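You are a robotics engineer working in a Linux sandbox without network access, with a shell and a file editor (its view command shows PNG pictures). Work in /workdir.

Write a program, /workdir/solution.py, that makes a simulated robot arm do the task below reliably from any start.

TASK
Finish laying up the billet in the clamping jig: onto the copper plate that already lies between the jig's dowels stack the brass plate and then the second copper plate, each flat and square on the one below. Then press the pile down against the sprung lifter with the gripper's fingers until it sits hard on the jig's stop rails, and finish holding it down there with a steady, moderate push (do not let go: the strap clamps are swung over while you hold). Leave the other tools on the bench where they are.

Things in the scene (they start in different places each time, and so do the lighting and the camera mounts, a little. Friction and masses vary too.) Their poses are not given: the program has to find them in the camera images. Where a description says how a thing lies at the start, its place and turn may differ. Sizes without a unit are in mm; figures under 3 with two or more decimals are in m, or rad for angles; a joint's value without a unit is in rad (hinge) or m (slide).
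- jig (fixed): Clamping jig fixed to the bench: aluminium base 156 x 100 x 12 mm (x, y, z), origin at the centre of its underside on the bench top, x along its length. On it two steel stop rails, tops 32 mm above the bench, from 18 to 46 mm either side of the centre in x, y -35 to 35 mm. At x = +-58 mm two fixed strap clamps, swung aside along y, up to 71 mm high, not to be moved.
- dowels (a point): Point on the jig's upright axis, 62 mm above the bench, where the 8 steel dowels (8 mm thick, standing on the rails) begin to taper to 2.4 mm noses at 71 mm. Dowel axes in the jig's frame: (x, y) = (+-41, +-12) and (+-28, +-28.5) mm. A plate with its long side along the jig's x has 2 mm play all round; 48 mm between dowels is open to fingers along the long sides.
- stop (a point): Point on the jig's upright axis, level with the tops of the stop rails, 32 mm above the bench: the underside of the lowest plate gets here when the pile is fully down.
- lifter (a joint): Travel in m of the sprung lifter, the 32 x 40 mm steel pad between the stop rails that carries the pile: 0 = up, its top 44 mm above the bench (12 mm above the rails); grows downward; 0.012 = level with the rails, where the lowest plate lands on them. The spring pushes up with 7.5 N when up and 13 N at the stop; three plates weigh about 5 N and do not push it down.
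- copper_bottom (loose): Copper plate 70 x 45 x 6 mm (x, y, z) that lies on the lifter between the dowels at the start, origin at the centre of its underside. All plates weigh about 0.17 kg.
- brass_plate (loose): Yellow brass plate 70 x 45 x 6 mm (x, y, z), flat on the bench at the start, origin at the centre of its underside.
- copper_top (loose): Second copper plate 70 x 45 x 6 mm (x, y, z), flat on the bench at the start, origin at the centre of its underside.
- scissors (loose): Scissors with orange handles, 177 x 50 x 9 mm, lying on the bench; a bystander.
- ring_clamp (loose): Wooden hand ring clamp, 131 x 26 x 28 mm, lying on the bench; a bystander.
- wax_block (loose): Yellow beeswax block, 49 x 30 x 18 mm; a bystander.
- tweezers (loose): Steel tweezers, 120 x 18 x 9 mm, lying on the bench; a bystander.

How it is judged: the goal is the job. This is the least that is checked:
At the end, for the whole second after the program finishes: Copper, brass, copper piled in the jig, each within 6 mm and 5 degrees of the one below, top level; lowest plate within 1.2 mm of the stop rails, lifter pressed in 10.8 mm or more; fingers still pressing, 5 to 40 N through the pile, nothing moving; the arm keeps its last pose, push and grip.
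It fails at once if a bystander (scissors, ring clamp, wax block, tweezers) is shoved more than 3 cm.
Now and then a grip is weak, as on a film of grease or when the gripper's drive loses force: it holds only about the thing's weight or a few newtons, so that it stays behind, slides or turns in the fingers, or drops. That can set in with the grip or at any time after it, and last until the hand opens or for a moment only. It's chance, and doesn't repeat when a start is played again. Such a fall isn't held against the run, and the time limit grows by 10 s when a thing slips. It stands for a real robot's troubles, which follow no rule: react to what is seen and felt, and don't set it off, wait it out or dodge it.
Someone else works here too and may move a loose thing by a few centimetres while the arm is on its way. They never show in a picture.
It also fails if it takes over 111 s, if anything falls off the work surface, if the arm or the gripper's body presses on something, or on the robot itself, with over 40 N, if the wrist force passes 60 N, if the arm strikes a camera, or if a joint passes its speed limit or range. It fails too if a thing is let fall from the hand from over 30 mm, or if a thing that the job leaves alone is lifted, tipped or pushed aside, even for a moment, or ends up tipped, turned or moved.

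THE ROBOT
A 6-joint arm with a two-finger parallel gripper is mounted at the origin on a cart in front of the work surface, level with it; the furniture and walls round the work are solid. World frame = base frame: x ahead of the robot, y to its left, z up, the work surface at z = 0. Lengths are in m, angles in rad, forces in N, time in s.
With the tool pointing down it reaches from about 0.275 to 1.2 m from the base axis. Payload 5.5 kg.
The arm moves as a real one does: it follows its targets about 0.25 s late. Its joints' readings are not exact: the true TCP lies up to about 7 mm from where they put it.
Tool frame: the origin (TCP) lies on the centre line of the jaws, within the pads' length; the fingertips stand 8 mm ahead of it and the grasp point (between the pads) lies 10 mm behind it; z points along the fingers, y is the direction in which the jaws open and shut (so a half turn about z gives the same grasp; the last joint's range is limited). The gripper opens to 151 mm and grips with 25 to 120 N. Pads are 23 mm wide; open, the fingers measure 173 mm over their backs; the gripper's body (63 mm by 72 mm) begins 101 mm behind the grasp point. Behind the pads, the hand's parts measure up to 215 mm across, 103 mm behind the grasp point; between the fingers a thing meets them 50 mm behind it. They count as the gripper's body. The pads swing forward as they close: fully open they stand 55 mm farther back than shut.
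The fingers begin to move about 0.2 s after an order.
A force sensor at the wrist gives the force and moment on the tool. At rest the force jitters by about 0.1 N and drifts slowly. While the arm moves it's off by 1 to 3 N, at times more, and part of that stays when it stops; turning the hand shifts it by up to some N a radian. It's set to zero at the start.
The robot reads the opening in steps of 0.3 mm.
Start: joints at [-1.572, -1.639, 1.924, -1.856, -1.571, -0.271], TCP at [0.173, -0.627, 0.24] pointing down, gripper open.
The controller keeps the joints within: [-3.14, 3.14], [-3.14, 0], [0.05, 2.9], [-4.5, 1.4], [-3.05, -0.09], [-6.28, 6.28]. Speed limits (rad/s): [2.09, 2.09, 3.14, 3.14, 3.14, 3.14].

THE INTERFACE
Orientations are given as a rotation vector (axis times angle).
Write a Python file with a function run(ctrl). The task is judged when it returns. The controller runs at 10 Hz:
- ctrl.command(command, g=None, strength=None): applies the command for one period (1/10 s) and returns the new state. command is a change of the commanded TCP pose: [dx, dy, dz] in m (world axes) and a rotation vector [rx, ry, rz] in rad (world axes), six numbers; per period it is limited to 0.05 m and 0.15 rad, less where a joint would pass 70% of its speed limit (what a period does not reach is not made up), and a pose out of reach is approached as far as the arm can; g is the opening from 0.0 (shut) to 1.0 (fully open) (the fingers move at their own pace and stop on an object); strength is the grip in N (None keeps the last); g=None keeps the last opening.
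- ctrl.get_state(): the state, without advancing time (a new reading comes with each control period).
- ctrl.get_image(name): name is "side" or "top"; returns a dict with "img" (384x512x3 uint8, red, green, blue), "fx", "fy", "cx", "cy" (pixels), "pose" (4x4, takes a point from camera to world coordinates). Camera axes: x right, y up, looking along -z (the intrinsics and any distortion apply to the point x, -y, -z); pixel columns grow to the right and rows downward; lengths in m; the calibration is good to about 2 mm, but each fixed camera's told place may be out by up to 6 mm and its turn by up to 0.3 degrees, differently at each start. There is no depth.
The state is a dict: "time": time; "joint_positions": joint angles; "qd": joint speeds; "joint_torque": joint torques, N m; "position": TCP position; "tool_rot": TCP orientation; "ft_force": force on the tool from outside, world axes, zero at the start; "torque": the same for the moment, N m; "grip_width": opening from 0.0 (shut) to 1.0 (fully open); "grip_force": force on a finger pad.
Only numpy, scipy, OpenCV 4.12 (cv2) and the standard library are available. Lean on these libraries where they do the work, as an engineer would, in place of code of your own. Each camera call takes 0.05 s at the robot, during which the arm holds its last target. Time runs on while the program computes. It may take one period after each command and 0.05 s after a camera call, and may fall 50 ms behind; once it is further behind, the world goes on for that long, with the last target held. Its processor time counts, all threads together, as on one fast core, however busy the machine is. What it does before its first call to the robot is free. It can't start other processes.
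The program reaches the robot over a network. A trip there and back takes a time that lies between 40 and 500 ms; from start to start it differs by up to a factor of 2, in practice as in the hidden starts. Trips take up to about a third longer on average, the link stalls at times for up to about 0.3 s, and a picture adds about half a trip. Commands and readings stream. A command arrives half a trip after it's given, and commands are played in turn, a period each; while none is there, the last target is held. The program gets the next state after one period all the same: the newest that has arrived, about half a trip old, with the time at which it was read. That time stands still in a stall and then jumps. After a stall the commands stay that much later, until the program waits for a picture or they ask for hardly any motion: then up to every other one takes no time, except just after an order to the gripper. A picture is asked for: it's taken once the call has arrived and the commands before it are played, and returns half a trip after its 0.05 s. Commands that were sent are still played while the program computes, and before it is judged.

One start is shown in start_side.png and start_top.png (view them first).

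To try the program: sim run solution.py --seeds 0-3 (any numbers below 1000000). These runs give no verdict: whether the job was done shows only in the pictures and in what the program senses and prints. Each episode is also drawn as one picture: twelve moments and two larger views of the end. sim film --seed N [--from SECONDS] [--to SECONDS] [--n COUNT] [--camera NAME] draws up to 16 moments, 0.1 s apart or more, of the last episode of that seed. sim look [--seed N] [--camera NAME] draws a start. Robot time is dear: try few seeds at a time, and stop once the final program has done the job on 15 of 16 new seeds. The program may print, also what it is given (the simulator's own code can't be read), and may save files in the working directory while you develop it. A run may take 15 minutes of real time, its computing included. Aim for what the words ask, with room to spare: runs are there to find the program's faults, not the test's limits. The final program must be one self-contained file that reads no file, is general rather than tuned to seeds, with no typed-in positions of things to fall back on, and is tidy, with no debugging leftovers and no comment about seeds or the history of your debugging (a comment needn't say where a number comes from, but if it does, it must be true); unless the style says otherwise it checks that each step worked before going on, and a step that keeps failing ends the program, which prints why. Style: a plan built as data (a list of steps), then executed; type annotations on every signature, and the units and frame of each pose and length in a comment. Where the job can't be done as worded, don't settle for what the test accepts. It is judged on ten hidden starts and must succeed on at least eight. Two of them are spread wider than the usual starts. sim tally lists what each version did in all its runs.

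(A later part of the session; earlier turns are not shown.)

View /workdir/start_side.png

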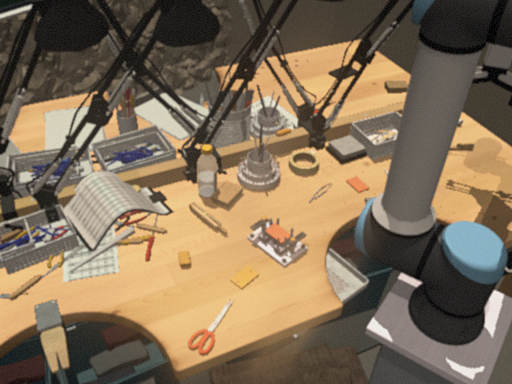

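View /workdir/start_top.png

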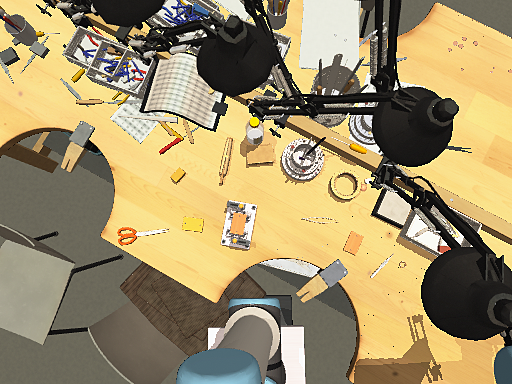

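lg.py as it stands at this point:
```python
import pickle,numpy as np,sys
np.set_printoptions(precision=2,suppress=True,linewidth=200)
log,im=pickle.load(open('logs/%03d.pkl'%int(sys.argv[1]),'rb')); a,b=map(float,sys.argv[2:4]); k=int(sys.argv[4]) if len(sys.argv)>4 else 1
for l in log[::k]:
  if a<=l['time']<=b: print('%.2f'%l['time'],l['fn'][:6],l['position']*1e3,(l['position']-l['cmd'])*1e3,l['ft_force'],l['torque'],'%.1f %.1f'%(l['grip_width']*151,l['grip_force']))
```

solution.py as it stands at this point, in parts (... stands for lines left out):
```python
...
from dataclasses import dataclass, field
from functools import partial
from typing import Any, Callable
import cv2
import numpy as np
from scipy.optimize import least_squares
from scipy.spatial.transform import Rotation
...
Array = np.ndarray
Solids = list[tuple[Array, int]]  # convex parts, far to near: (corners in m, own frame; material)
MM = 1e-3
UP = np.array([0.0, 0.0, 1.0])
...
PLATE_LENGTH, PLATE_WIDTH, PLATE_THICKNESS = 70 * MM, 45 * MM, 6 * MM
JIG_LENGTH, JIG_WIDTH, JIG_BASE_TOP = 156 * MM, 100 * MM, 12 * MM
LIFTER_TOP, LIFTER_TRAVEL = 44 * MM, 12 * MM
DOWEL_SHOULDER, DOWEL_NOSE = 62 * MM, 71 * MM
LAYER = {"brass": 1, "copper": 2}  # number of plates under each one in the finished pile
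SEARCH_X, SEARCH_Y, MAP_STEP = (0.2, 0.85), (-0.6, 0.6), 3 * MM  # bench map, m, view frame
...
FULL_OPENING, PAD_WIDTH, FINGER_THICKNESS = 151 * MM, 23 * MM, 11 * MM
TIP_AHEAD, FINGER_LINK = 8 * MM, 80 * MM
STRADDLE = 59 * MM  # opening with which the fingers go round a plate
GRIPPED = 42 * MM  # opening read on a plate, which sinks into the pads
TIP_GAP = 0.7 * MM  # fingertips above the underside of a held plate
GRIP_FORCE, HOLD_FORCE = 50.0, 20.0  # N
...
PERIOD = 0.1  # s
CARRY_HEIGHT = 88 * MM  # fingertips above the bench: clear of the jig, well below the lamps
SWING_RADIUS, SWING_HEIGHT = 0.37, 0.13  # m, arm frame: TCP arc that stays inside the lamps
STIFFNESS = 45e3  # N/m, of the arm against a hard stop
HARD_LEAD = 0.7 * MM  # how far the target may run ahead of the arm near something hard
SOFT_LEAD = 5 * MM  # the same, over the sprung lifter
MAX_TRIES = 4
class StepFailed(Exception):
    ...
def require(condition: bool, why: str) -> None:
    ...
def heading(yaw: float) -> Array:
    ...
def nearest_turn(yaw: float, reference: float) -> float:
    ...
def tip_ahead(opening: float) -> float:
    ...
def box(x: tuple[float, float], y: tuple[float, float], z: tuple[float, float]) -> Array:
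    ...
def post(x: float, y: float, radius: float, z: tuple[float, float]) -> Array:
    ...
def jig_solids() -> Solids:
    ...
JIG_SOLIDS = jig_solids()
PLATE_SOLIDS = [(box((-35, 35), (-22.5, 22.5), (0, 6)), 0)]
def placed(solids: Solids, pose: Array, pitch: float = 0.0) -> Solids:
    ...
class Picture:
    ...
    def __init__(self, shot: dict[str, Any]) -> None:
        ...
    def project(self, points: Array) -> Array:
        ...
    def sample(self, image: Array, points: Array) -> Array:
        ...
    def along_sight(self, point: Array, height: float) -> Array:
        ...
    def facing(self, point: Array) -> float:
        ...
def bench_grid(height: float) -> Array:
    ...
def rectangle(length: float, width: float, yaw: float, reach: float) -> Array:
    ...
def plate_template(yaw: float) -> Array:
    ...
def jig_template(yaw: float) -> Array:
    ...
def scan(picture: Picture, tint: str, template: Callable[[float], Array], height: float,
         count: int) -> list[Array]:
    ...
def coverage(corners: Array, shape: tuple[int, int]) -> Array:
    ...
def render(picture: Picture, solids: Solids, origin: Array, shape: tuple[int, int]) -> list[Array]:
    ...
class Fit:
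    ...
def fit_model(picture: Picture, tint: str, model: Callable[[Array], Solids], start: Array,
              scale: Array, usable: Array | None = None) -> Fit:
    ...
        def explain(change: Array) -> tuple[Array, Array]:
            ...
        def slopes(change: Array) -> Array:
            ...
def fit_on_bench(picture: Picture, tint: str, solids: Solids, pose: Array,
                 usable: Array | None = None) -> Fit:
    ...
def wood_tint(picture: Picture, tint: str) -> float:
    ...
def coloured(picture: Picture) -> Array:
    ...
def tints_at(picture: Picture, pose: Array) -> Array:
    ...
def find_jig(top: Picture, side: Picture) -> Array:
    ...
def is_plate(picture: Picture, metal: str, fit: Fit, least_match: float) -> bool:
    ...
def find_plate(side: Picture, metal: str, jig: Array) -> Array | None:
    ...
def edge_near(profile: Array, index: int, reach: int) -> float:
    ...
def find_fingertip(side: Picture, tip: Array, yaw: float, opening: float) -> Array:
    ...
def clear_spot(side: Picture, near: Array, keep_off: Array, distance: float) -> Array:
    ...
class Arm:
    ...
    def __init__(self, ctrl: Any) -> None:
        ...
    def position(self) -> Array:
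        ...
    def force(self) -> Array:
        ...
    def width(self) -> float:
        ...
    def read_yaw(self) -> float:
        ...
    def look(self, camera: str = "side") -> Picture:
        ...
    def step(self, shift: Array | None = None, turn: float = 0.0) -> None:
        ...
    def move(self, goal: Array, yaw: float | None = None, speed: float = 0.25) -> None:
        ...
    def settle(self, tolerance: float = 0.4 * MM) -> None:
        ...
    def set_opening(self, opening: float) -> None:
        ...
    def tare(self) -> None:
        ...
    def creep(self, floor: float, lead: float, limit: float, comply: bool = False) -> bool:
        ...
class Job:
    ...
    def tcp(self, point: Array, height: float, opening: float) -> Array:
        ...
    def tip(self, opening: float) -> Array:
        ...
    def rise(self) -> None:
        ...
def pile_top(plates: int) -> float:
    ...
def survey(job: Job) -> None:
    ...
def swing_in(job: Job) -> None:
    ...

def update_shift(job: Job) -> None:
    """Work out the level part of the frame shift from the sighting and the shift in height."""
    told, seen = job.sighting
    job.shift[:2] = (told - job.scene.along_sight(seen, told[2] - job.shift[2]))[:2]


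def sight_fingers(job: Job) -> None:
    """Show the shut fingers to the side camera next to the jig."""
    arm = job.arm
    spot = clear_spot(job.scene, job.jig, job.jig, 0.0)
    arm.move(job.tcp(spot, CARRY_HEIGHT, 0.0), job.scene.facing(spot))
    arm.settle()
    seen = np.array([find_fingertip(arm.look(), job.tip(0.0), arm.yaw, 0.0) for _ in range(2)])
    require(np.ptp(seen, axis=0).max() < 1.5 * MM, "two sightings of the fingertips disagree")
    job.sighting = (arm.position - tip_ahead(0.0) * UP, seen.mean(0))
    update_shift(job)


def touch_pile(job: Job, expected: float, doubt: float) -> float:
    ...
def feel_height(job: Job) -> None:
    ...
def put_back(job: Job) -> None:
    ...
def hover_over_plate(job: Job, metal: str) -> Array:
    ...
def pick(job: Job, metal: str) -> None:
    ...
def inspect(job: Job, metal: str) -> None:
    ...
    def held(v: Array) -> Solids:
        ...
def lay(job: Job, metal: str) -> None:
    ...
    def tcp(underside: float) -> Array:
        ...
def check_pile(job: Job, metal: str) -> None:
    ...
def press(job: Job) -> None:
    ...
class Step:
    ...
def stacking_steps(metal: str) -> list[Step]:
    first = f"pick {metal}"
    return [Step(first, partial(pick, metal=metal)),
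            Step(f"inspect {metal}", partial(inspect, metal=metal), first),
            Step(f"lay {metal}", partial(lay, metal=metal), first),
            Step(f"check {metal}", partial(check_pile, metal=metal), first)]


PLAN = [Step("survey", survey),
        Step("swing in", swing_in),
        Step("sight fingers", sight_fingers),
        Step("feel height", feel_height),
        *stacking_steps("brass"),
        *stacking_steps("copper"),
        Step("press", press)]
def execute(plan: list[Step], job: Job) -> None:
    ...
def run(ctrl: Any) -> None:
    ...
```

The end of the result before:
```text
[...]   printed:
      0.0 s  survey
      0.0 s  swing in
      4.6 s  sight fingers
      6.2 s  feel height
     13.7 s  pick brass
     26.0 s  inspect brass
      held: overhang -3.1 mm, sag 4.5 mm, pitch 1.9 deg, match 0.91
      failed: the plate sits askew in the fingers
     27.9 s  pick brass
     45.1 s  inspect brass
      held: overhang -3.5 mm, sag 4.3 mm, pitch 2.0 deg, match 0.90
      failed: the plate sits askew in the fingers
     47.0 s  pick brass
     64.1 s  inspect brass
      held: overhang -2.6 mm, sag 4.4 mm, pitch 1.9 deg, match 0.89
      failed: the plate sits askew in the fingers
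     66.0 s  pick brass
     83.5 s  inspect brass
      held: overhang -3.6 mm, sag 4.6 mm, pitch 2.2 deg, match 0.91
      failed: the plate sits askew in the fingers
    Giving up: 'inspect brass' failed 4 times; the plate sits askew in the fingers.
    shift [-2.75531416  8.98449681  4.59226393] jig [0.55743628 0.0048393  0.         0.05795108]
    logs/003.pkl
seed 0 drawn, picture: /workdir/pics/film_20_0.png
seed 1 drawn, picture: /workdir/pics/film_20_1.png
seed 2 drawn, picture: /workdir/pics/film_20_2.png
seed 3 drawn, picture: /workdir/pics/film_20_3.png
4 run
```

```bash
cd /workdir; cat > ev2.py <<'E'
import pickle,sys,numpy as np,cv2
from solution import *
t=[]
for k in sys.argv[1:]:
  log,im=pickle.load(open('logs/%03d.pkl'%int(k),'rb')); seen=set()
  for m in im[2:]:
    key=(m['fn'],m['metal'])
    if m['fn'] not in ('inspect','sight_fingers') or key in seen: continue
    seen.add(key)
    P=Picture(m['shot']); w=m['s']['grip_width']*.151; yaw=m['yaw']; tip0=m['s']['position']-m['shift']-tip_ahead(w)*UP
    tip=find_fingertip(P,tip0,yaw,w); print(k,m['fn'],w,((tip-tip0)@heading(yaw)*1e3).round(1),((tip-tip0)[2]*1e3).round(1))
    back=tip+heading(yaw+np.pi/2)*(w/2+FINGER_THICKNESS); up,al=np.mgrid[80:-30:-.25,-55:55:.25]
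    a=P.sample(m['shot']['img'],back+MM*(up[...,None]*UP+al[...,None]*heading(yaw))).copy()
    cv2.rectangle(a,(220-46,320),(220+46,240),(0,255,0),1); cv2.putText(a,k,(2,14),0,.5,(0,0,255),2); t.append(a)
while len(t)%4: t.append(0*t[0])
cv2.imwrite('t.png',np.vstack([np.hstack(t[i:i+4]) for i in range(0,len(t),4)])[...,::-1])
E
python3 ev2.py 5 2 4 3; python3 lg.py 5 22.5 25; python3 lg.py 4 39 43
```

View /workdir/t.png

```text
5 sight_fingers -0.0 -1.6 -16.1
5 inspect 0.04190550397877984 -1.0 -0.2
5 inspect 0.04190550397877984 -2.7 0.7
2 sight_fingers 0.0 -3.6 -1.6
2 inspect 0.04190550397877984 -0.0 0.2
4 sight_fingers 0.0 9.7 -8.5
4 inspect 0.04190550397877984 0.9 1.6
3 sight_fingers 0.0 -1.5 3.7
3 inspect 0.04190550397877984 -0.4 0.8
22.54 creep [ 487.21 -238.27    6.82] [ 0.   -0.    0.56] [-0.39 -0.45  0.06] [-0.01  0.    0.01] 58.9 0.0
22.64 creep [ 487.23 -238.3     6.69] [ 0.02 -0.04  0.58] [-0.58 -0.5   0.07] [-0.01 -0.    0.  ] 58.9 0.0
22.74 creep [ 487.23 -238.29    6.57] [ 0.03 -0.03  0.58] [-1.4   0.45  3.15] [0.35 0.3  0.03] 58.9 1.5
22.84 move [ 487.28 -238.31    6.52] [ 0.07 -0.04 -0.56] [-2.84  2.01  7.04] [0.89 0.79 0.07] 58.9 3.5
22.94 move [ 487.35 -238.35    6.49] [ 0.12 -0.07 -2.59] [-4.47  3.41 10.81] [1.4  1.25 0.11] 58.9 5.4
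23.04 move [ 487.31 -238.32    6.56] [ 0.08 -0.03 -3.61] [-2.95  1.58  5.76] [0.77 0.82 0.06] 58.9 2.8
23.14 settle [ 487.2  -238.23    7.  ] [-0.04  0.06 -3.17] [-0.48 -0.39 -0.05] [-0.01 -0.01  0.01] 58.9 0.0
23.24 settle [ 487.22 -238.27    8.05] [-0.01  0.02 -2.11] [-0.9  -0.53  0.1 ] [-0.01  0.02  0.  ] 58.9 0.0
23.34 settle [ 487.25 -238.3     9.02] [ 0.02 -0.01 -1.15] [-0.38 -0.43 -0.07] [-0.02  0.01  0.01] 58.9 0.0
23.44 settle [ 487.28 -238.34    9.62] [ 0.04 -0.05 -0.55] [-0.71 -0.3  -0.1 ] [-0.01  0.    0.01] 58.9 0.0
23.54 settle [ 487.26 -238.32    9.91] [ 0.02 -0.03 -0.25] [-0.5  -0.36 -0.07] [-0.01 -0.    0.01] 58.9 0.0
23.64 set_op [ 487.26 -238.34   10.07] [ 0.03 -0.04 -0.09] [-0.63 -0.66 -0.14] [-0.02  0.01  0.01] 58.9 0.0
23.74 set_op [ 487.26 -238.3    10.12] [ 0.02 -0.   -0.05] [-0.55 -0.7  -0.16] [-0.02  0.01  0.02] 58.9 0.0
23.84 set_op [ 487.25 -238.31   10.16] [ 0.01 -0.02 -0.01] [-0.57 -0.72 -0.03] [-0.02 -0.    0.01] 58.9 0.0
23.94 set_op [ 487.26 -238.31   10.18] [ 0.02 -0.02  0.01] [-0.38 -0.68 -0.19] [-0.02  0.   -0.  ] 51.4 0.0
24.04 set_op [ 487.79 -238.83   10.78] [ 0.55 -0.54  0.61] [-1.04 -0.04  7.79] [0.26 0.36 0.  ] 41.9 50.6
24.14 set_op [ 487.77 -238.83   10.77] [ 0.54 -0.54  0.6 ] [-0.7  -0.32  8.86] [0.23 0.23 0.01] 41.9 50.7
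24.24 move [ 487.75 -238.8    10.71] [ 0.52 -0.51 -1.9 ] [ 0.29 -1.34  5.91] [-0.14 -0.19 -0.02] 41.9 51.9
24.34 move [ 487.32 -238.38   10.27] [ 0.09 -0.09 -8.99] [-0.08 -1.49  0.3 ] [-0.11 -0.15  0.01] 44.7 6.2
24.44 move [ 487.18 -238.25   10.59] [ -0.06   0.05 -18.46] [-0.57 -1.39 -0.83] [-0.04 -0.09  0.02] 44.7 5.3
24.54 move [ 487.16 -238.2    12.53] [ -0.07   0.09 -28.42] [-0.53 -0.93 -0.57] [-0.03 -0.09  0.01] 44.7 4.6
24.64 move [ 487.17 -238.24   17.04] [ -0.07   0.06 -36.85] [-0.73 -0.08 -0.59] [-0.01  0.03  0.02] 36.3 0.0
24.74 move [ 487.19 -238.27   24.24] [ -0.04   0.02 -32.89] [-1.8  -1.54 -0.69] [-0.02  0.02  0.01] 10.6 0.0
24.84 move [ 487.3 -238.4   33.8] [  0.07  -0.11 -31.42] [ 0.62 -0.78 -0.98] [-0.02  0.    0.02] 0.0 0.0
24.94 move [ 487.5  -238.53   43.44] [  0.26  -0.24 -32.31] [-0.4  -0.18 -0.38] [-0.03 -0.01  0.01] 0.0 0.0
39.08 creep [ 490.99 -125.96    8.19] [-0.02 -0.01  0.56] [-0.11  0.24  0.38] [ 0.   -0.02 -0.  ] 58.9 0.0
39.17 creep [ 491.   -125.98    8.06] [-0.01 -0.03  0.57] [-0.22  0.26  0.36] [ 0.01 -0.02  0.01] 58.9 0.0
39.27 creep [ 491.01 -125.96    7.93] [-0.   -0.02  0.57] [-0.16  0.32  0.17] [ 0.01 -0.01 -0.  ] 58.9 0.0
39.38 creep [ 491.   -125.97    7.78] [-0.01 -0.02  0.55] [-0.06  0.04  0.41] [ 0.   -0.02  0.01] 58.9 0.0
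39.48 creep [ 491.01 -125.96    7.65] [-0.   -0.01  0.57] [-0.16 -0.02  0.29] [ 0.02 -0.02 -0.  ] 58.9 0.0
39.58 creep [ 490.99 -125.97    7.5 ] [-0.02 -0.02  0.55] [-0.18 -0.09  0.1 ] [ 0.01 -0.02 -0.  ] 58.9 0.0
39.67 creep [ 491.   -125.97    7.37] [-0.01 -0.02  0.57] [-0.01 -0.09 -0.02] [ 0.01 -0.02 -0.01] 58.9 0.0
39.77 creep [ 490.98 -125.96    7.22] [-0.03 -0.01  0.55] [ 0.01 -0.04  0.17] [ 0.02 -0.01 -0.  ] 58.9 0.0
39.88 creep [ 490.99 -125.97    7.09] [-0.02 -0.02  0.57] [-0.06  0.05  0.11] [ 0.01 -0.02 -0.  ] 58.9 0.0
39.98 creep [ 490.98 -125.97    6.94] [-0.03 -0.02  0.55] [-0.17  0.05  0.  ] [ 0.01 -0.03 -0.  ] 58.9 0.0
40.08 creep [ 490.98 -125.96    6.81] [-0.03 -0.01  0.57] [-0.38 -0.    0.12] [ 0.01 -0.02 -0.01] 58.9 0.0
40.17 creep [ 491.   -125.96    6.68] [-0.01 -0.01  0.57] [-0.17 -0.23 -0.06] [ 0.01 -0.02  0.  ] 58.9 0.0
40.27 creep [ 491.   -125.95    6.54] [-0.01 -0.01  0.56] [-0.3  -0.13  0.04] [ 0.01 -0.02 -0.  ] 58.9 0.0
40.38 creep [ 491.03 -125.98    6.43] [ 0.02 -0.03  0.59] [-0.99  0.54  2.67] [ 0.14  0.34 -0.02] 58.9 1.3
40.48 creep [ 491.06 -126.04    6.38] [ 0.05 -0.09  0.66] [-2.98  1.42  6.59] [ 0.44  1.02 -0.07] 58.9 3.3
40.58 move [ 491.09 -126.07    6.33] [ 0.07 -0.1  -0.5 ] [-4.87  2.52 10.51] [ 0.74  1.7  -0.11] 58.9 5.3
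40.67 move [ 491.12 -126.1     6.29] [ 0.07 -0.09 -2.59] [-6.66  3.59 14.23] [ 1.01  2.35 -0.16] 58.9 7.2
40.77 move [ 491.11 -126.11    6.33] [ 0.04 -0.07 -3.65] [-5.53  3.13 11.07] [ 0.91  1.95 -0.13] 58.9 5.6
40.88 settle [ 490.97 -125.94    6.62] [-0.1   0.09 -3.36] [-0.04  0.03 -0.24] [ 0.01 -0.02 -0.01] 58.9 0.0
40.98 settle [ 491.02 -125.99    7.66] [-0.04  0.04 -2.32] [-0.06  0.11 -0.26] [ 0.02 -0.01  0.  ] 58.9 0.0
41.08 settle [ 491.04 -126.04    8.67] [-0.02 -0.01 -1.31] [ 0.1  -0.19 -0.24] [ 0.01 -0.02  0.  ] 58.9 0.0
41.17 settle [ 491.06 -126.05    9.34] [-0.01 -0.02 -0.64] [-0.35 -0.11 -0.08] [ 0.01 -0.02  0.  ] 58.9 0.0
41.27 settle [ 491.08 -126.05    9.68] [ 0.01 -0.02 -0.3 ] [ 0.08 -0.14  0.03] [ 0.02 -0.02 -0.  ] 58.9 0.0
41.38 set_op [ 491.05 -126.03    9.84] [-0.01  0.01 -0.14] [-0.22 -0.06 -0.2 ] [ 0.02 -0.01 -0.01] 58.9 0.0
41.48 set_op [ 491.05 -126.05    9.93] [-0.01 -0.01 -0.05] [-0.05  0.06 -0.27] [ 0.01 -0.01  0.  ] 58.9 0.0
41.58 set_op [ 491.05 -126.06    9.97] [-0.01 -0.02 -0.01] [ 0.21 -0.15 -0.23] [ 0.02 -0.02 -0.  ] 58.9 0.0
41.67 set_op [ 491.1  -126.1    10.02] [ 0.03 -0.07  0.04] [ 0.14 -0.06  0.24] [ 0.07 -0.03  0.  ] 53.9 0.0
41.77 set_op [ 491.74 -126.49   10.63] [ 0.68 -0.46  0.65] [-1.25  0.81  9.32] [ 0.56  0.5  -0.  ] 41.9 50.2
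41.88 set_op [ 491.71 -126.48   10.61] [ 0.65 -0.44  0.63] [-0.93  0.67 10.52] [ 0.37  0.38 -0.01] 41.9 50.3
41.98 move [ 491.66 -126.45   10.53] [ 0.6  -0.41 -1.9 ] [ 0.87 -0.67 -0.52] [-0.18 -0.3  -0.01] 42.5 43.8
42.08 move [ 491.22 -126.17   10.15] [ 0.16 -0.14 -8.92] [ 0.05 -0.01  1.11] [-0.1  -0.17  0.01] 44.1 13.5
42.17 move [ 491.02 -126.03   10.28] [ -0.04   0.01 -18.57] [-0.01  0.14 -1.43] [-0.01 -0.05 -0.01] 44.1 13.1
42.27 move [ 490.89 -125.96   11.81] [ -0.18   0.08 -28.93] [ 0.04 -0.63 -0.86] [-0.05 -0.06 -0.  ] 44.1 11.8
42.38 move [ 490.96 -126.03   15.9 ] [ -0.1    0.01 -37.77] [ 1.07 -0.79  0.07] [-0.01 -0.08  0.  ] 39.1 0.0
42.48 move [ 491.   -126.02   22.66] [ -0.06   0.01 -43.94] [-0.74 -0.35 -1.34] [ 0.01 -0.01  0.01] 13.4 0.0
42.58 move [ 491.12 -126.11   31.89] [  0.05  -0.07 -37.92] [ 0.2  -0.05 -0.46] [ 0.   -0.02 -0.  ] 0.0 0.0
42.67 move [ 491.24 -126.19   42.83] [  0.18  -0.16 -34.6 ] [-0.34 -1.66 -0.56] [ 0.01 -0.01  0.  ] 0.0 0.0
42.77 move [ 491.43 -126.31   53.71] [  0.37  -0.27 -32.82] [-0.51  0.52  0.12] [ 0.01 -0.03 -0.01] 0.0 0.0
42.88 move [ 491.35 -126.26   62.23] [  0.29  -0.22 -31.93] [ 0.8  -0.34  0.22] [ 0.02 -0.01 -0.01] 5.0 0.0
42.98 move [ 491.24 -126.18   70.17] [  0.18  -0.14 -27.19] [ 0.3  -0.34 -0.06] [ 0.02 -0.01 -0.  ] 21.0 0.0
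```

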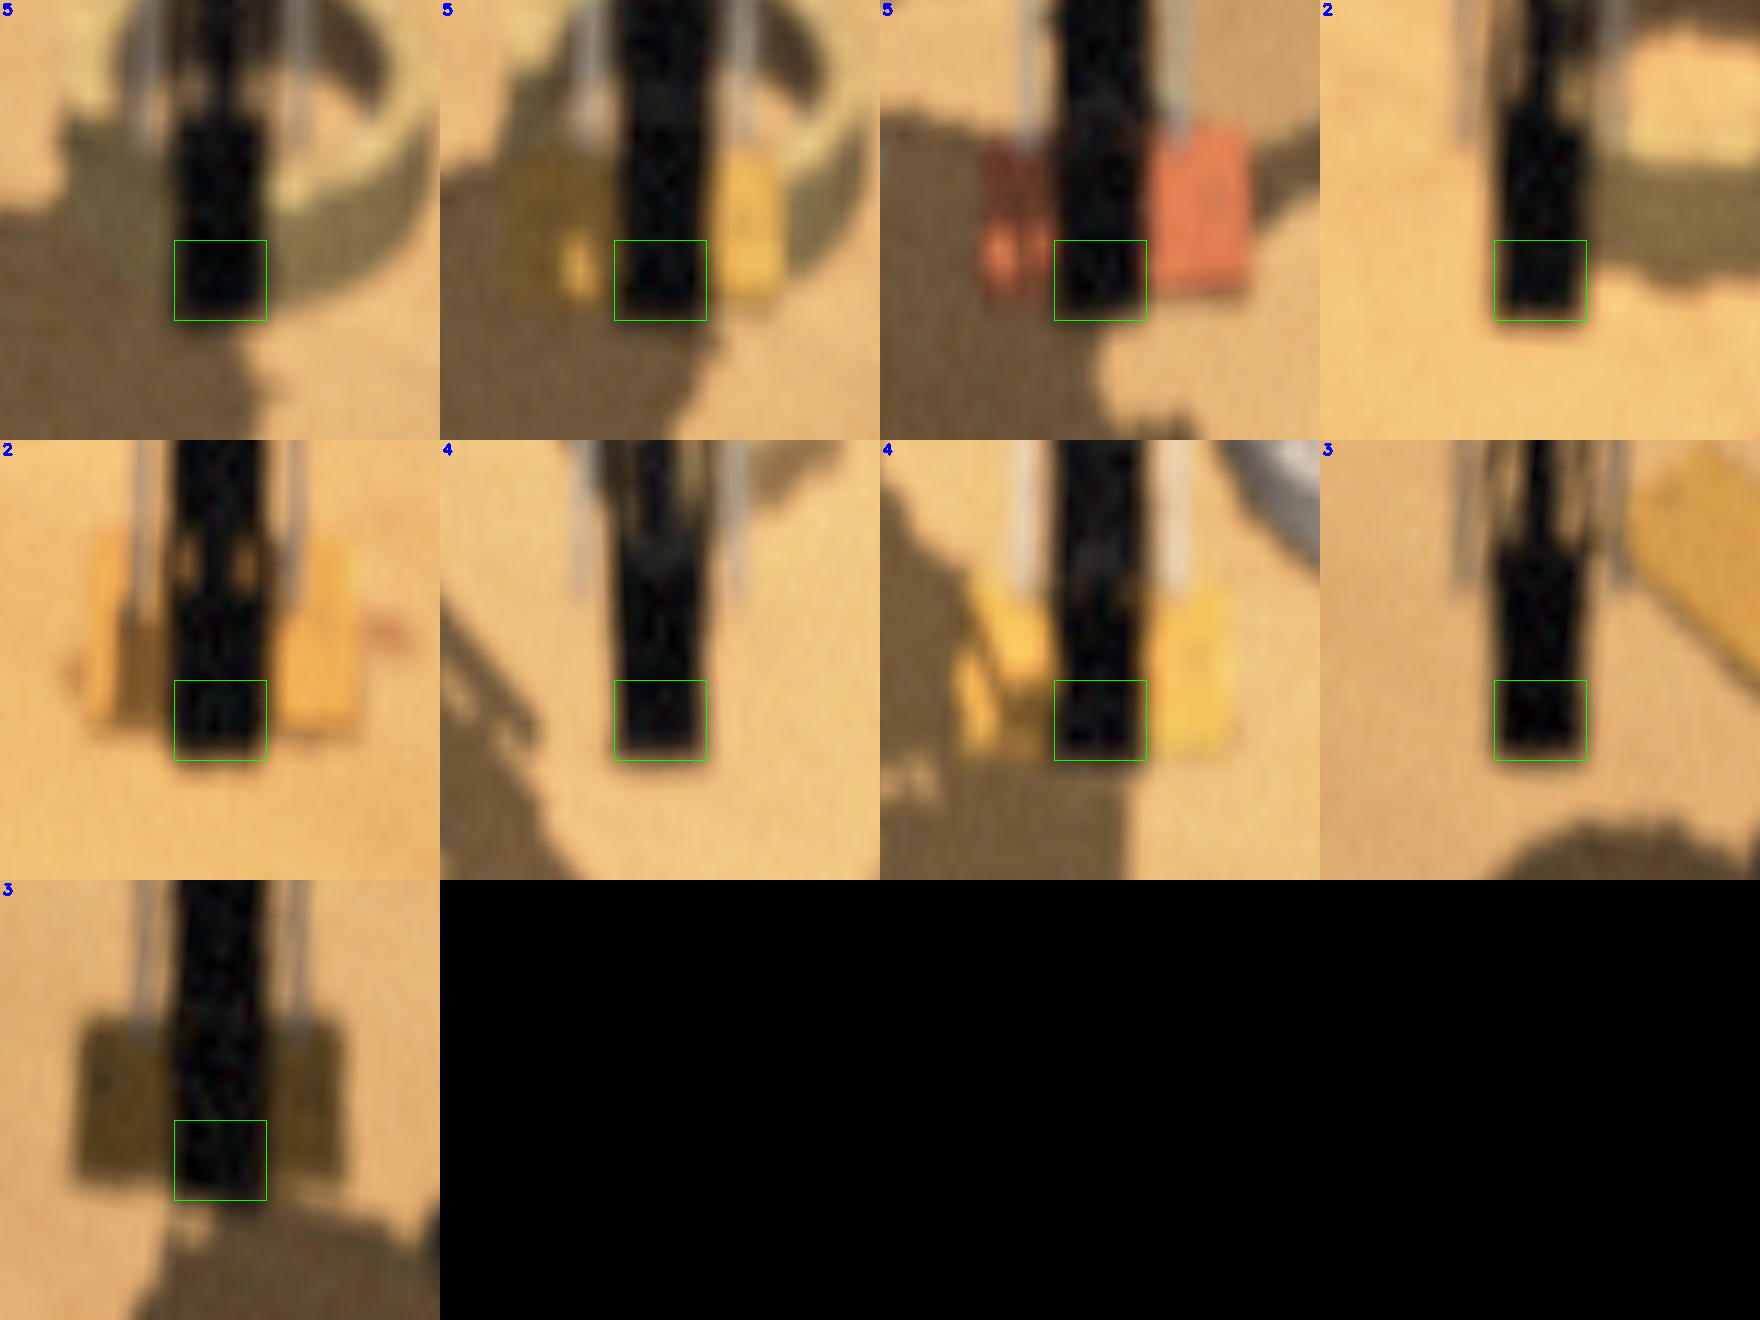

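```bash
cd /workdir; python3 lg.py 5 93.5 122 3
```

```text
93.54 move [584.9  -15.81  97.97] [28.19 50.74 -0.27] [-0.2  -1.58 -2.28] [-0.    0.01  0.01] 41.9 51.6
93.84 move [562.83 -56.01  98.13] [15.34 27.42 -0.19] [-1.11 -1.47 -2.5 ] [-0.06  0.04  0.01] 41.9 51.6
94.14 move [550.24 -78.47  97.92] [2.75 4.96 9.  ] [-1.14 -0.15 -1.02] [-0.07  0.05 -0.  ] 41.9 51.6
94.44 settle [547.73 -82.86  91.38] [0.23 0.57 7.56] [ 0.06 -0.36 -1.58] [0.   0.01 0.01] 41.9 51.6
94.74 settle [547.33 -83.28  84.83] [-0.17  0.15  1.02] [-0.78  0.4  -2.12] [0.02 0.   0.  ] 41.9 51.6
95.04 tare [547.35 -83.35  83.78] [-0.14  0.08 -0.03] [-0.54  0.39 -1.66] [0.02 0.   0.01] 41.9 51.6
95.34 creep [547.34 -83.37  83.68] [-0.15  0.06  0.15] [-0.68  0.25 -1.56] [0.02 0.01 0.01] 41.9 51.6
95.64 creep [547.37 -83.38  83.5 ] [-0.13  0.05  0.72] [-0.94  0.29 -1.67] [0.03 0.   0.01] 41.9 51.6
95.94 creep [547.35 -83.38  82.84] [-0.15  0.05  0.62] [-0.8   0.37 -1.71] [ 0.02 -0.    0.01] 41.9 51.6
96.24 creep [547.35 -83.38  82.25] [-0.14  0.05  0.64] [-0.79 -0.05 -1.71] [0.01 0.01 0.01] 41.9 51.6
96.54 creep [547.35 -83.36  81.63] [-0.14  0.07  0.64] [-0.89  0.1  -1.84] [0.01 0.02 0.01] 41.9 51.6
96.84 creep [547.36 -83.38  81.03] [-0.13  0.05  0.64] [-0.78  0.2  -1.84] [0.01 0.01 0.  ] 41.9 51.6
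97.14 creep [547.34 -83.37  80.42] [-0.15  0.06  0.64] [-0.3   0.06 -1.57] [ 0.01 -0.    0.01] 41.9 51.6
97.44 creep [547.35 -83.36  79.8 ] [-0.14  0.07  0.6 ] [-0.49  0.12 -1.62] [0.02 0.01 0.  ] 41.9 51.6
97.74 creep [547.35 -83.37  79.21] [-0.14  0.06  0.4 ] [-0.45  0.17 -1.48] [0.02 0.   0.01] 41.9 51.6
98.04 creep [547.37 -83.37  78.64] [-0.12  0.06  2.3 ] [-0.23  0.49 -1.48] [ 0.03 -0.    0.  ] 41.9 51.6
98.34 creep [547.35 -83.37  76.9 ] [-0.14  0.06  1.88] [-0.17  0.37 -1.44] [ 0.01 -0.05  0.01] 41.9 51.6
98.64 creep [547.53 -83.45  75.45] [ 0.04 -0.02  2.  ] [ 1.06  0.04 -0.98] [-0.14 -0.42  0.02] 41.9 51.7
98.94 creep [547.76 -83.56  74.02] [ 0.27 -0.13  2.04] [ 1.71 -0.49 -0.15] [-0.32 -0.89  0.04] 41.9 51.8
99.24 creep [547.98 -83.68  72.79] [ 0.31 -0.19  0.81] [ 3.18 -1.31 -0.83] [-0.49 -1.4   0.03] 41.9 51.7
99.54 creep [548.1  -83.71  72.33] [ 0.18 -0.11  0.35] [ 3.36 -1.39 -0.74] [-0.51 -1.47  0.05] 41.9 51.8
99.84 creep [548.2  -83.73  72.2 ] [ 0.06 -0.04  0.22] [ 2.35 -0.95 -0.84] [-0.37 -1.11  0.04] 41.9 51.8
100.14 creep [548.28 -83.78  72.1 ] [-0.02 -0.01  0.12] [ 1.37 -0.67 -1.21] [-0.27 -0.79  0.03] 41.9 51.8
100.44 creep [548.36 -83.79  71.87] [ 0.06 -0.02  1.55] [ 0.74 -0.37 -1.27] [-0.19 -0.56  0.02] 41.9 51.7
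100.74 creep [548.41 -83.83  70.68] [ 0.1  -0.06  2.03] [ 0.87 -0.27 -1.11] [-0.2  -0.62  0.04] 41.9 51.7
101.04 creep [548.45 -83.84  69.28] [ 0.14 -0.07  1.9 ] [ 1.42 -0.6  -1.25] [-0.24 -0.69  0.03] 41.9 51.7
101.34 creep [548.47 -83.86  67.82] [ 0.16 -0.09  2.01] [ 1.74 -0.93 -1.22] [-0.26 -0.75  0.03] 41.9 51.7
101.64 move [548.55 -83.89  66.5 ] [ 0.19 -0.09  1.03] [0.43 0.14 2.6 ] [ 0.06 -0.11  0.01] 41.9 52.1
101.94 set_op [548.58 -83.9   65.88] [ 0.22 -0.1  -0.99] [0.12 0.14 2.17] [ 0.03 -0.15  0.02] 41.9 52.1
102.24 set_op [548.46 -83.86  66.73] [ 0.11 -0.07 -0.14] [-0.05  0.47 -0.02] [ 0.03  0.   -0.  ] 49.4 0.0
102.54 move [548.36 -83.81  66.86] [  0.01  -0.01 -10.83] [-0.15  0.2  -0.3 ] [ 0.02 -0.01  0.  ] 58.9 0.0
102.84 move [548.28 -83.77  74.65] [ -0.08   0.03 -22.96] [-0.83  0.61 -0.16] [0.02 0.01 0.01] 58.9 0.0
103.14 settle [548.56 -83.89  92.5 ] [ 0.2  -0.09 -5.12] [-0.49  0.03 -0.4 ] [0.01 0.01 0.01] 58.9 0.0
103.71 move [548.37 -83.8   97.56] [-2.44  0.84 -2.23] [-0.74  0.18 -0.33] [0.02 0.01 0.01] 58.9 0.0
104.01 settle [549.94 -84.35  99.03] [-1.72  0.58 -1.53] [-0.25  0.06 -0.52] [ 0.01 -0.01 -0.  ] 35.2 0.0
104.31 move [551.47 -84.89 100.08] [-0.2   0.04 10.53] [-0.12  0.49 -0.42] [ 0.02 -0.01  0.01] 0.0 0.0
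104.61 move [551.72 -84.98  92.44] [ 0.05 -0.05 13.89] [-0.75  0.18 -0.34] [ 0.01 -0.01 -0.  ] 0.0 0.0
104.91 settle [551.61 -84.92  81.44] [-0.06  0.01  2.88] [-0.62 -0.34 -0.65] [ 0.01 -0.    0.  ] -0.0 0.0
105.21 settle [551.68 -84.93  78.9 ] [ 0.02 -0.    0.35] [-0.68  0.12  0.3 ] [ 0.02 -0.    0.01] 0.0 0.0
105.51 tare [551.67 -84.94  78.6 ] [ 0.   -0.01  0.04] [-0.48 -0.11  0.27] [ 0.01 -0.01  0.  ] 0.0 0.0
105.81 creep [551.69 -84.95  78.28] [ 0.02 -0.03  4.73] [-0.32 -0.13  0.31] [ 0.02 -0.02  0.  ] 0.0 0.0
106.11 creep [551.66 -84.94  74.96] [-0.01 -0.01  3.78] [-0.9   0.19 -0.26] [0.02 0.01 0.01] 0.0 0.0
106.41 move [551.81 -85.    72.29] [ 0.1  -0.04 -2.36] [-1.9   0.38  3.11] [0.16 0.28 0.01] 0.0 1.5
106.71 touch_ [551.78 -85.    73.56] [ 0.05 -0.02 -2.52] [-1.12  0.66  2.76] [0.13 0.24 0.  ] 0.0 1.1
107.01 settle [551.75 -85.    75.75] [ 0.02 -0.03 -0.33] [-0.74  0.02  0.2 ] [0.02 0.01 0.  ] -0.0 0.0
107.31 creep [551.73 -84.97  76.05] [-0.    0.01  0.77] [-0.37 -0.06  0.04] [0.01 0.   0.01] 0.0 0.0
107.61 creep [551.72 -84.98  75.51] [-0.01  0.    0.91] [-0.8   0.05  0.33] [0.01 0.01 0.  ] 0.0 0.0
107.91 creep [551.73 -84.98  74.76] [-0.01 -0.    0.97] [-0.64  0.05  0.18] [0.01 0.   0.  ] 0.0 0.0
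108.21 creep [551.82 -85.02  74.11] [ 0.09 -0.05  2.55] [-1.51  0.19  2.68] [0.13 0.24 0.01] 0.0 1.1
108.51 creep [551.87 -85.07  72.46] [ 0.14 -0.09  2.31] [-1.69  0.77  3.44] [0.16 0.29 0.  ] 0.0 1.5
108.81 creep [551.9  -85.06  70.77] [ 0.17 -0.09  2.46] [-1.66  0.11  4.1 ] [0.16 0.33 0.  ] 0.0 1.9
109.11 creep [551.95 -85.09  69.06] [ 0.22 -0.11  2.46] [-1.68  0.38  4.49] [0.18 0.37 0.01] 0.0 2.3
109.41 creep [552.   -85.13  67.4 ] [ 0.27 -0.15  2.44] [-1.57  0.69  4.96] [0.22 0.42 0.01] 0.0 2.6
109.71 creep [552.06 -85.15  65.77] [ 0.33 -0.17  2.19] [-1.9   0.7   6.36] [0.24 0.46 0.  ] 0.0 3.0
110.01 creep [552.07 -85.16  64.36] [ 0.34 -0.18  0.78] [-2.03  0.58  6.39] [0.26 0.52 0.01] 0.0 3.3
110.31 creep [552.07 -85.16  64.02] [ 0.34 -0.18  0.44] [-2.39  0.71  6.56] [ 0.28  0.56 -0.  ] 0.0 3.4
110.61 creep [552.07 -85.15  63.99] [ 0.34 -0.17  0.49] [-2.22  0.7   6.62] [0.28 0.57 0.01] 0.0 3.4
110.91 creep [552.08 -85.15  63.93] [ 0.35 -0.17  0.5 ] [-2.34  0.88  6.57] [0.28 0.57 0.01] 0.0 3.4
111.21 creep [552.08 -85.16  63.85] [ 0.34 -0.18  0.47] [-2.39  0.91  6.78] [0.3  0.57 0.  ] 0.0 3.4
111.51 creep [552.07 -85.14  63.8 ] [ 0.34 -0.16  0.47] [-2.38  0.84  6.76] [0.29 0.58 0.01] 0.0 3.4
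111.81 creep [552.09 -85.15  63.76] [ 0.36 -0.17  0.49] [-2.28  0.81  6.69] [0.29 0.58 0.01] 0.0 3.4
112.11 creep [552.09 -85.15  63.7 ] [ 0.36 -0.17  0.48] [-2.33  0.91  6.72] [0.29 0.6  0.01] 0.0 3.4
112.41 creep [552.1  -85.17  63.66] [ 0.37 -0.19  0.49] [-2.39  0.89  6.82] [0.3  0.59 0.01] 0.0 3.4
112.71 creep [552.08 -85.14  63.59] [ 0.35 -0.16  0.49] [-2.43  0.79  6.59] [0.3  0.6  0.01] 0.0 3.5
113.01 creep [552.11 -85.16  63.55] [ 0.37 -0.18  0.5 ] [-2.34  1.    6.75] [0.3  0.6  0.02] 0.0 3.5
113.31 creep [552.1  -85.17  63.51] [ 0.36 -0.2   0.48] [-2.32  1.07  6.93] [0.3  0.6  0.01] 0.0 3.5
113.61 creep [552.09 -85.16  63.45] [ 0.36 -0.18  0.48] [-2.41  1.02  6.91] [0.31 0.61 0.  ] 0.0 3.5
113.91 creep [552.08 -85.17  63.39] [ 0.35 -0.19  0.46] [-2.29  0.92  6.97] [0.31 0.61 0.01] 0.0 3.5
114.21 creep [552.12 -85.17  63.38] [ 0.38 -0.2   0.52] [-2.05  0.82  6.87] [0.27 0.52 0.01] 0.0 3.5
114.51 creep [552.11 -85.16  63.32] [ 0.38 -0.18  0.47] [-2.04  0.81  6.98] [0.28 0.53 0.  ] 0.0 3.5
114.81 creep [552.14 -85.17  63.29] [ 0.41 -0.2   0.49] [-2.06  0.84  6.88] [0.28 0.53 0.01] 0.0 3.5
115.11 creep [552.12 -85.17  63.25] [ 0.39 -0.2   0.5 ] [-2.14  0.84  6.99] [0.28 0.54 0.  ] 0.0 3.5
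115.41 creep [552.13 -85.17  63.22] [ 0.39 -0.2   0.5 ] [-2.12  0.93  6.95] [0.28 0.54 0.01] 0.0 3.5
115.71 creep [552.12 -85.16  63.18] [ 0.39 -0.18  0.5 ] [-2.08  0.96  7.  ] [0.28 0.54 0.  ] 0.0 3.6
116.01 creep [552.11 -85.18  63.14] [ 0.38 -0.2   0.48] [-2.13  0.95  7.  ] [0.28 0.54 0.  ] 0.0 3.6
116.31 creep [552.13 -85.17  63.12] [ 0.39 -0.19  0.49] [-1.91  0.87  6.97] [0.29 0.55 0.  ] 0.0 3.6
116.61 creep [552.11 -85.16  63.06] [ 0.38 -0.19  0.49] [-2.23  0.85  6.93] [0.29 0.55 0.01] 0.0 3.6
116.91 creep [552.13 -85.18  63.04] [ 0.4  -0.2   0.48] [-2.13  0.74  6.99] [0.29 0.55 0.01] 0.0 3.6
117.21 creep [552.13 -85.19  63.01] [ 0.4  -0.21  0.51] [-1.94  0.87  7.14] [0.28 0.55 0.01] 0.0 3.6
117.51 creep [552.12 -85.18  62.95] [ 0.39 -0.2   0.48] [-2.13  0.71  6.95] [0.29 0.55 0.  ] 0.0 3.6
117.81 creep [552.13 -85.21  62.95] [ 0.4  -0.23  0.5 ] [-2.04  0.96  7.25] [0.29 0.56 0.01] 0.0 3.6
118.11 creep [552.12 -85.17  62.88] [ 0.39 -0.19  0.49] [-2.12  0.89  7.08] [0.28 0.55 0.  ] 0.0 3.6
118.41 creep [552.11 -85.18  62.86] [ 0.38 -0.2   0.48] [-2.04  0.98  7.17] [0.3  0.57 0.  ] 0.0 3.6
118.71 creep [552.11 -85.16  62.82] [ 0.38 -0.19  0.48] [-2.03  0.94  7.14] [0.3  0.57 0.  ] 0.0 3.6
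119.01 creep [552.12 -85.17  62.81] [ 0.39 -0.19  0.5 ] [-2.05  0.88  7.22] [0.29 0.56 0.01] 0.0 3.6
119.31 creep [552.12 -85.18  62.76] [ 0.38 -0.2   0.5 ] [-2.12  0.84  7.11] [0.29 0.57 0.  ] 0.0 3.6
119.61 creep [552.12 -85.18  62.74] [ 0.39 -0.2   0.49] [-2.19  0.97  7.26] [0.3  0.57 0.01] 0.0 3.7
119.91 creep [552.14 -85.17  62.72] [ 0.41 -0.19  0.5 ] [-2.15  0.92  7.15] [0.3  0.57 0.01] 0.0 3.7
120.21 creep [552.12 -85.16  62.68] [ 0.39 -0.18  0.5 ] [-2.15  0.83  7.2 ] [0.3  0.58 0.01] 0.0 3.7
120.51 creep [552.12 -85.16  62.63] [ 0.38 -0.18  0.48] [-2.04  0.84  7.18] [0.3  0.58 0.  ] 0.0 3.7
120.81 creep [552.11 -85.18  62.6 ] [ 0.38 -0.2   0.47] [-2.17  0.83  7.12] [0.3  0.58 0.  ] 0.0 3.7
```

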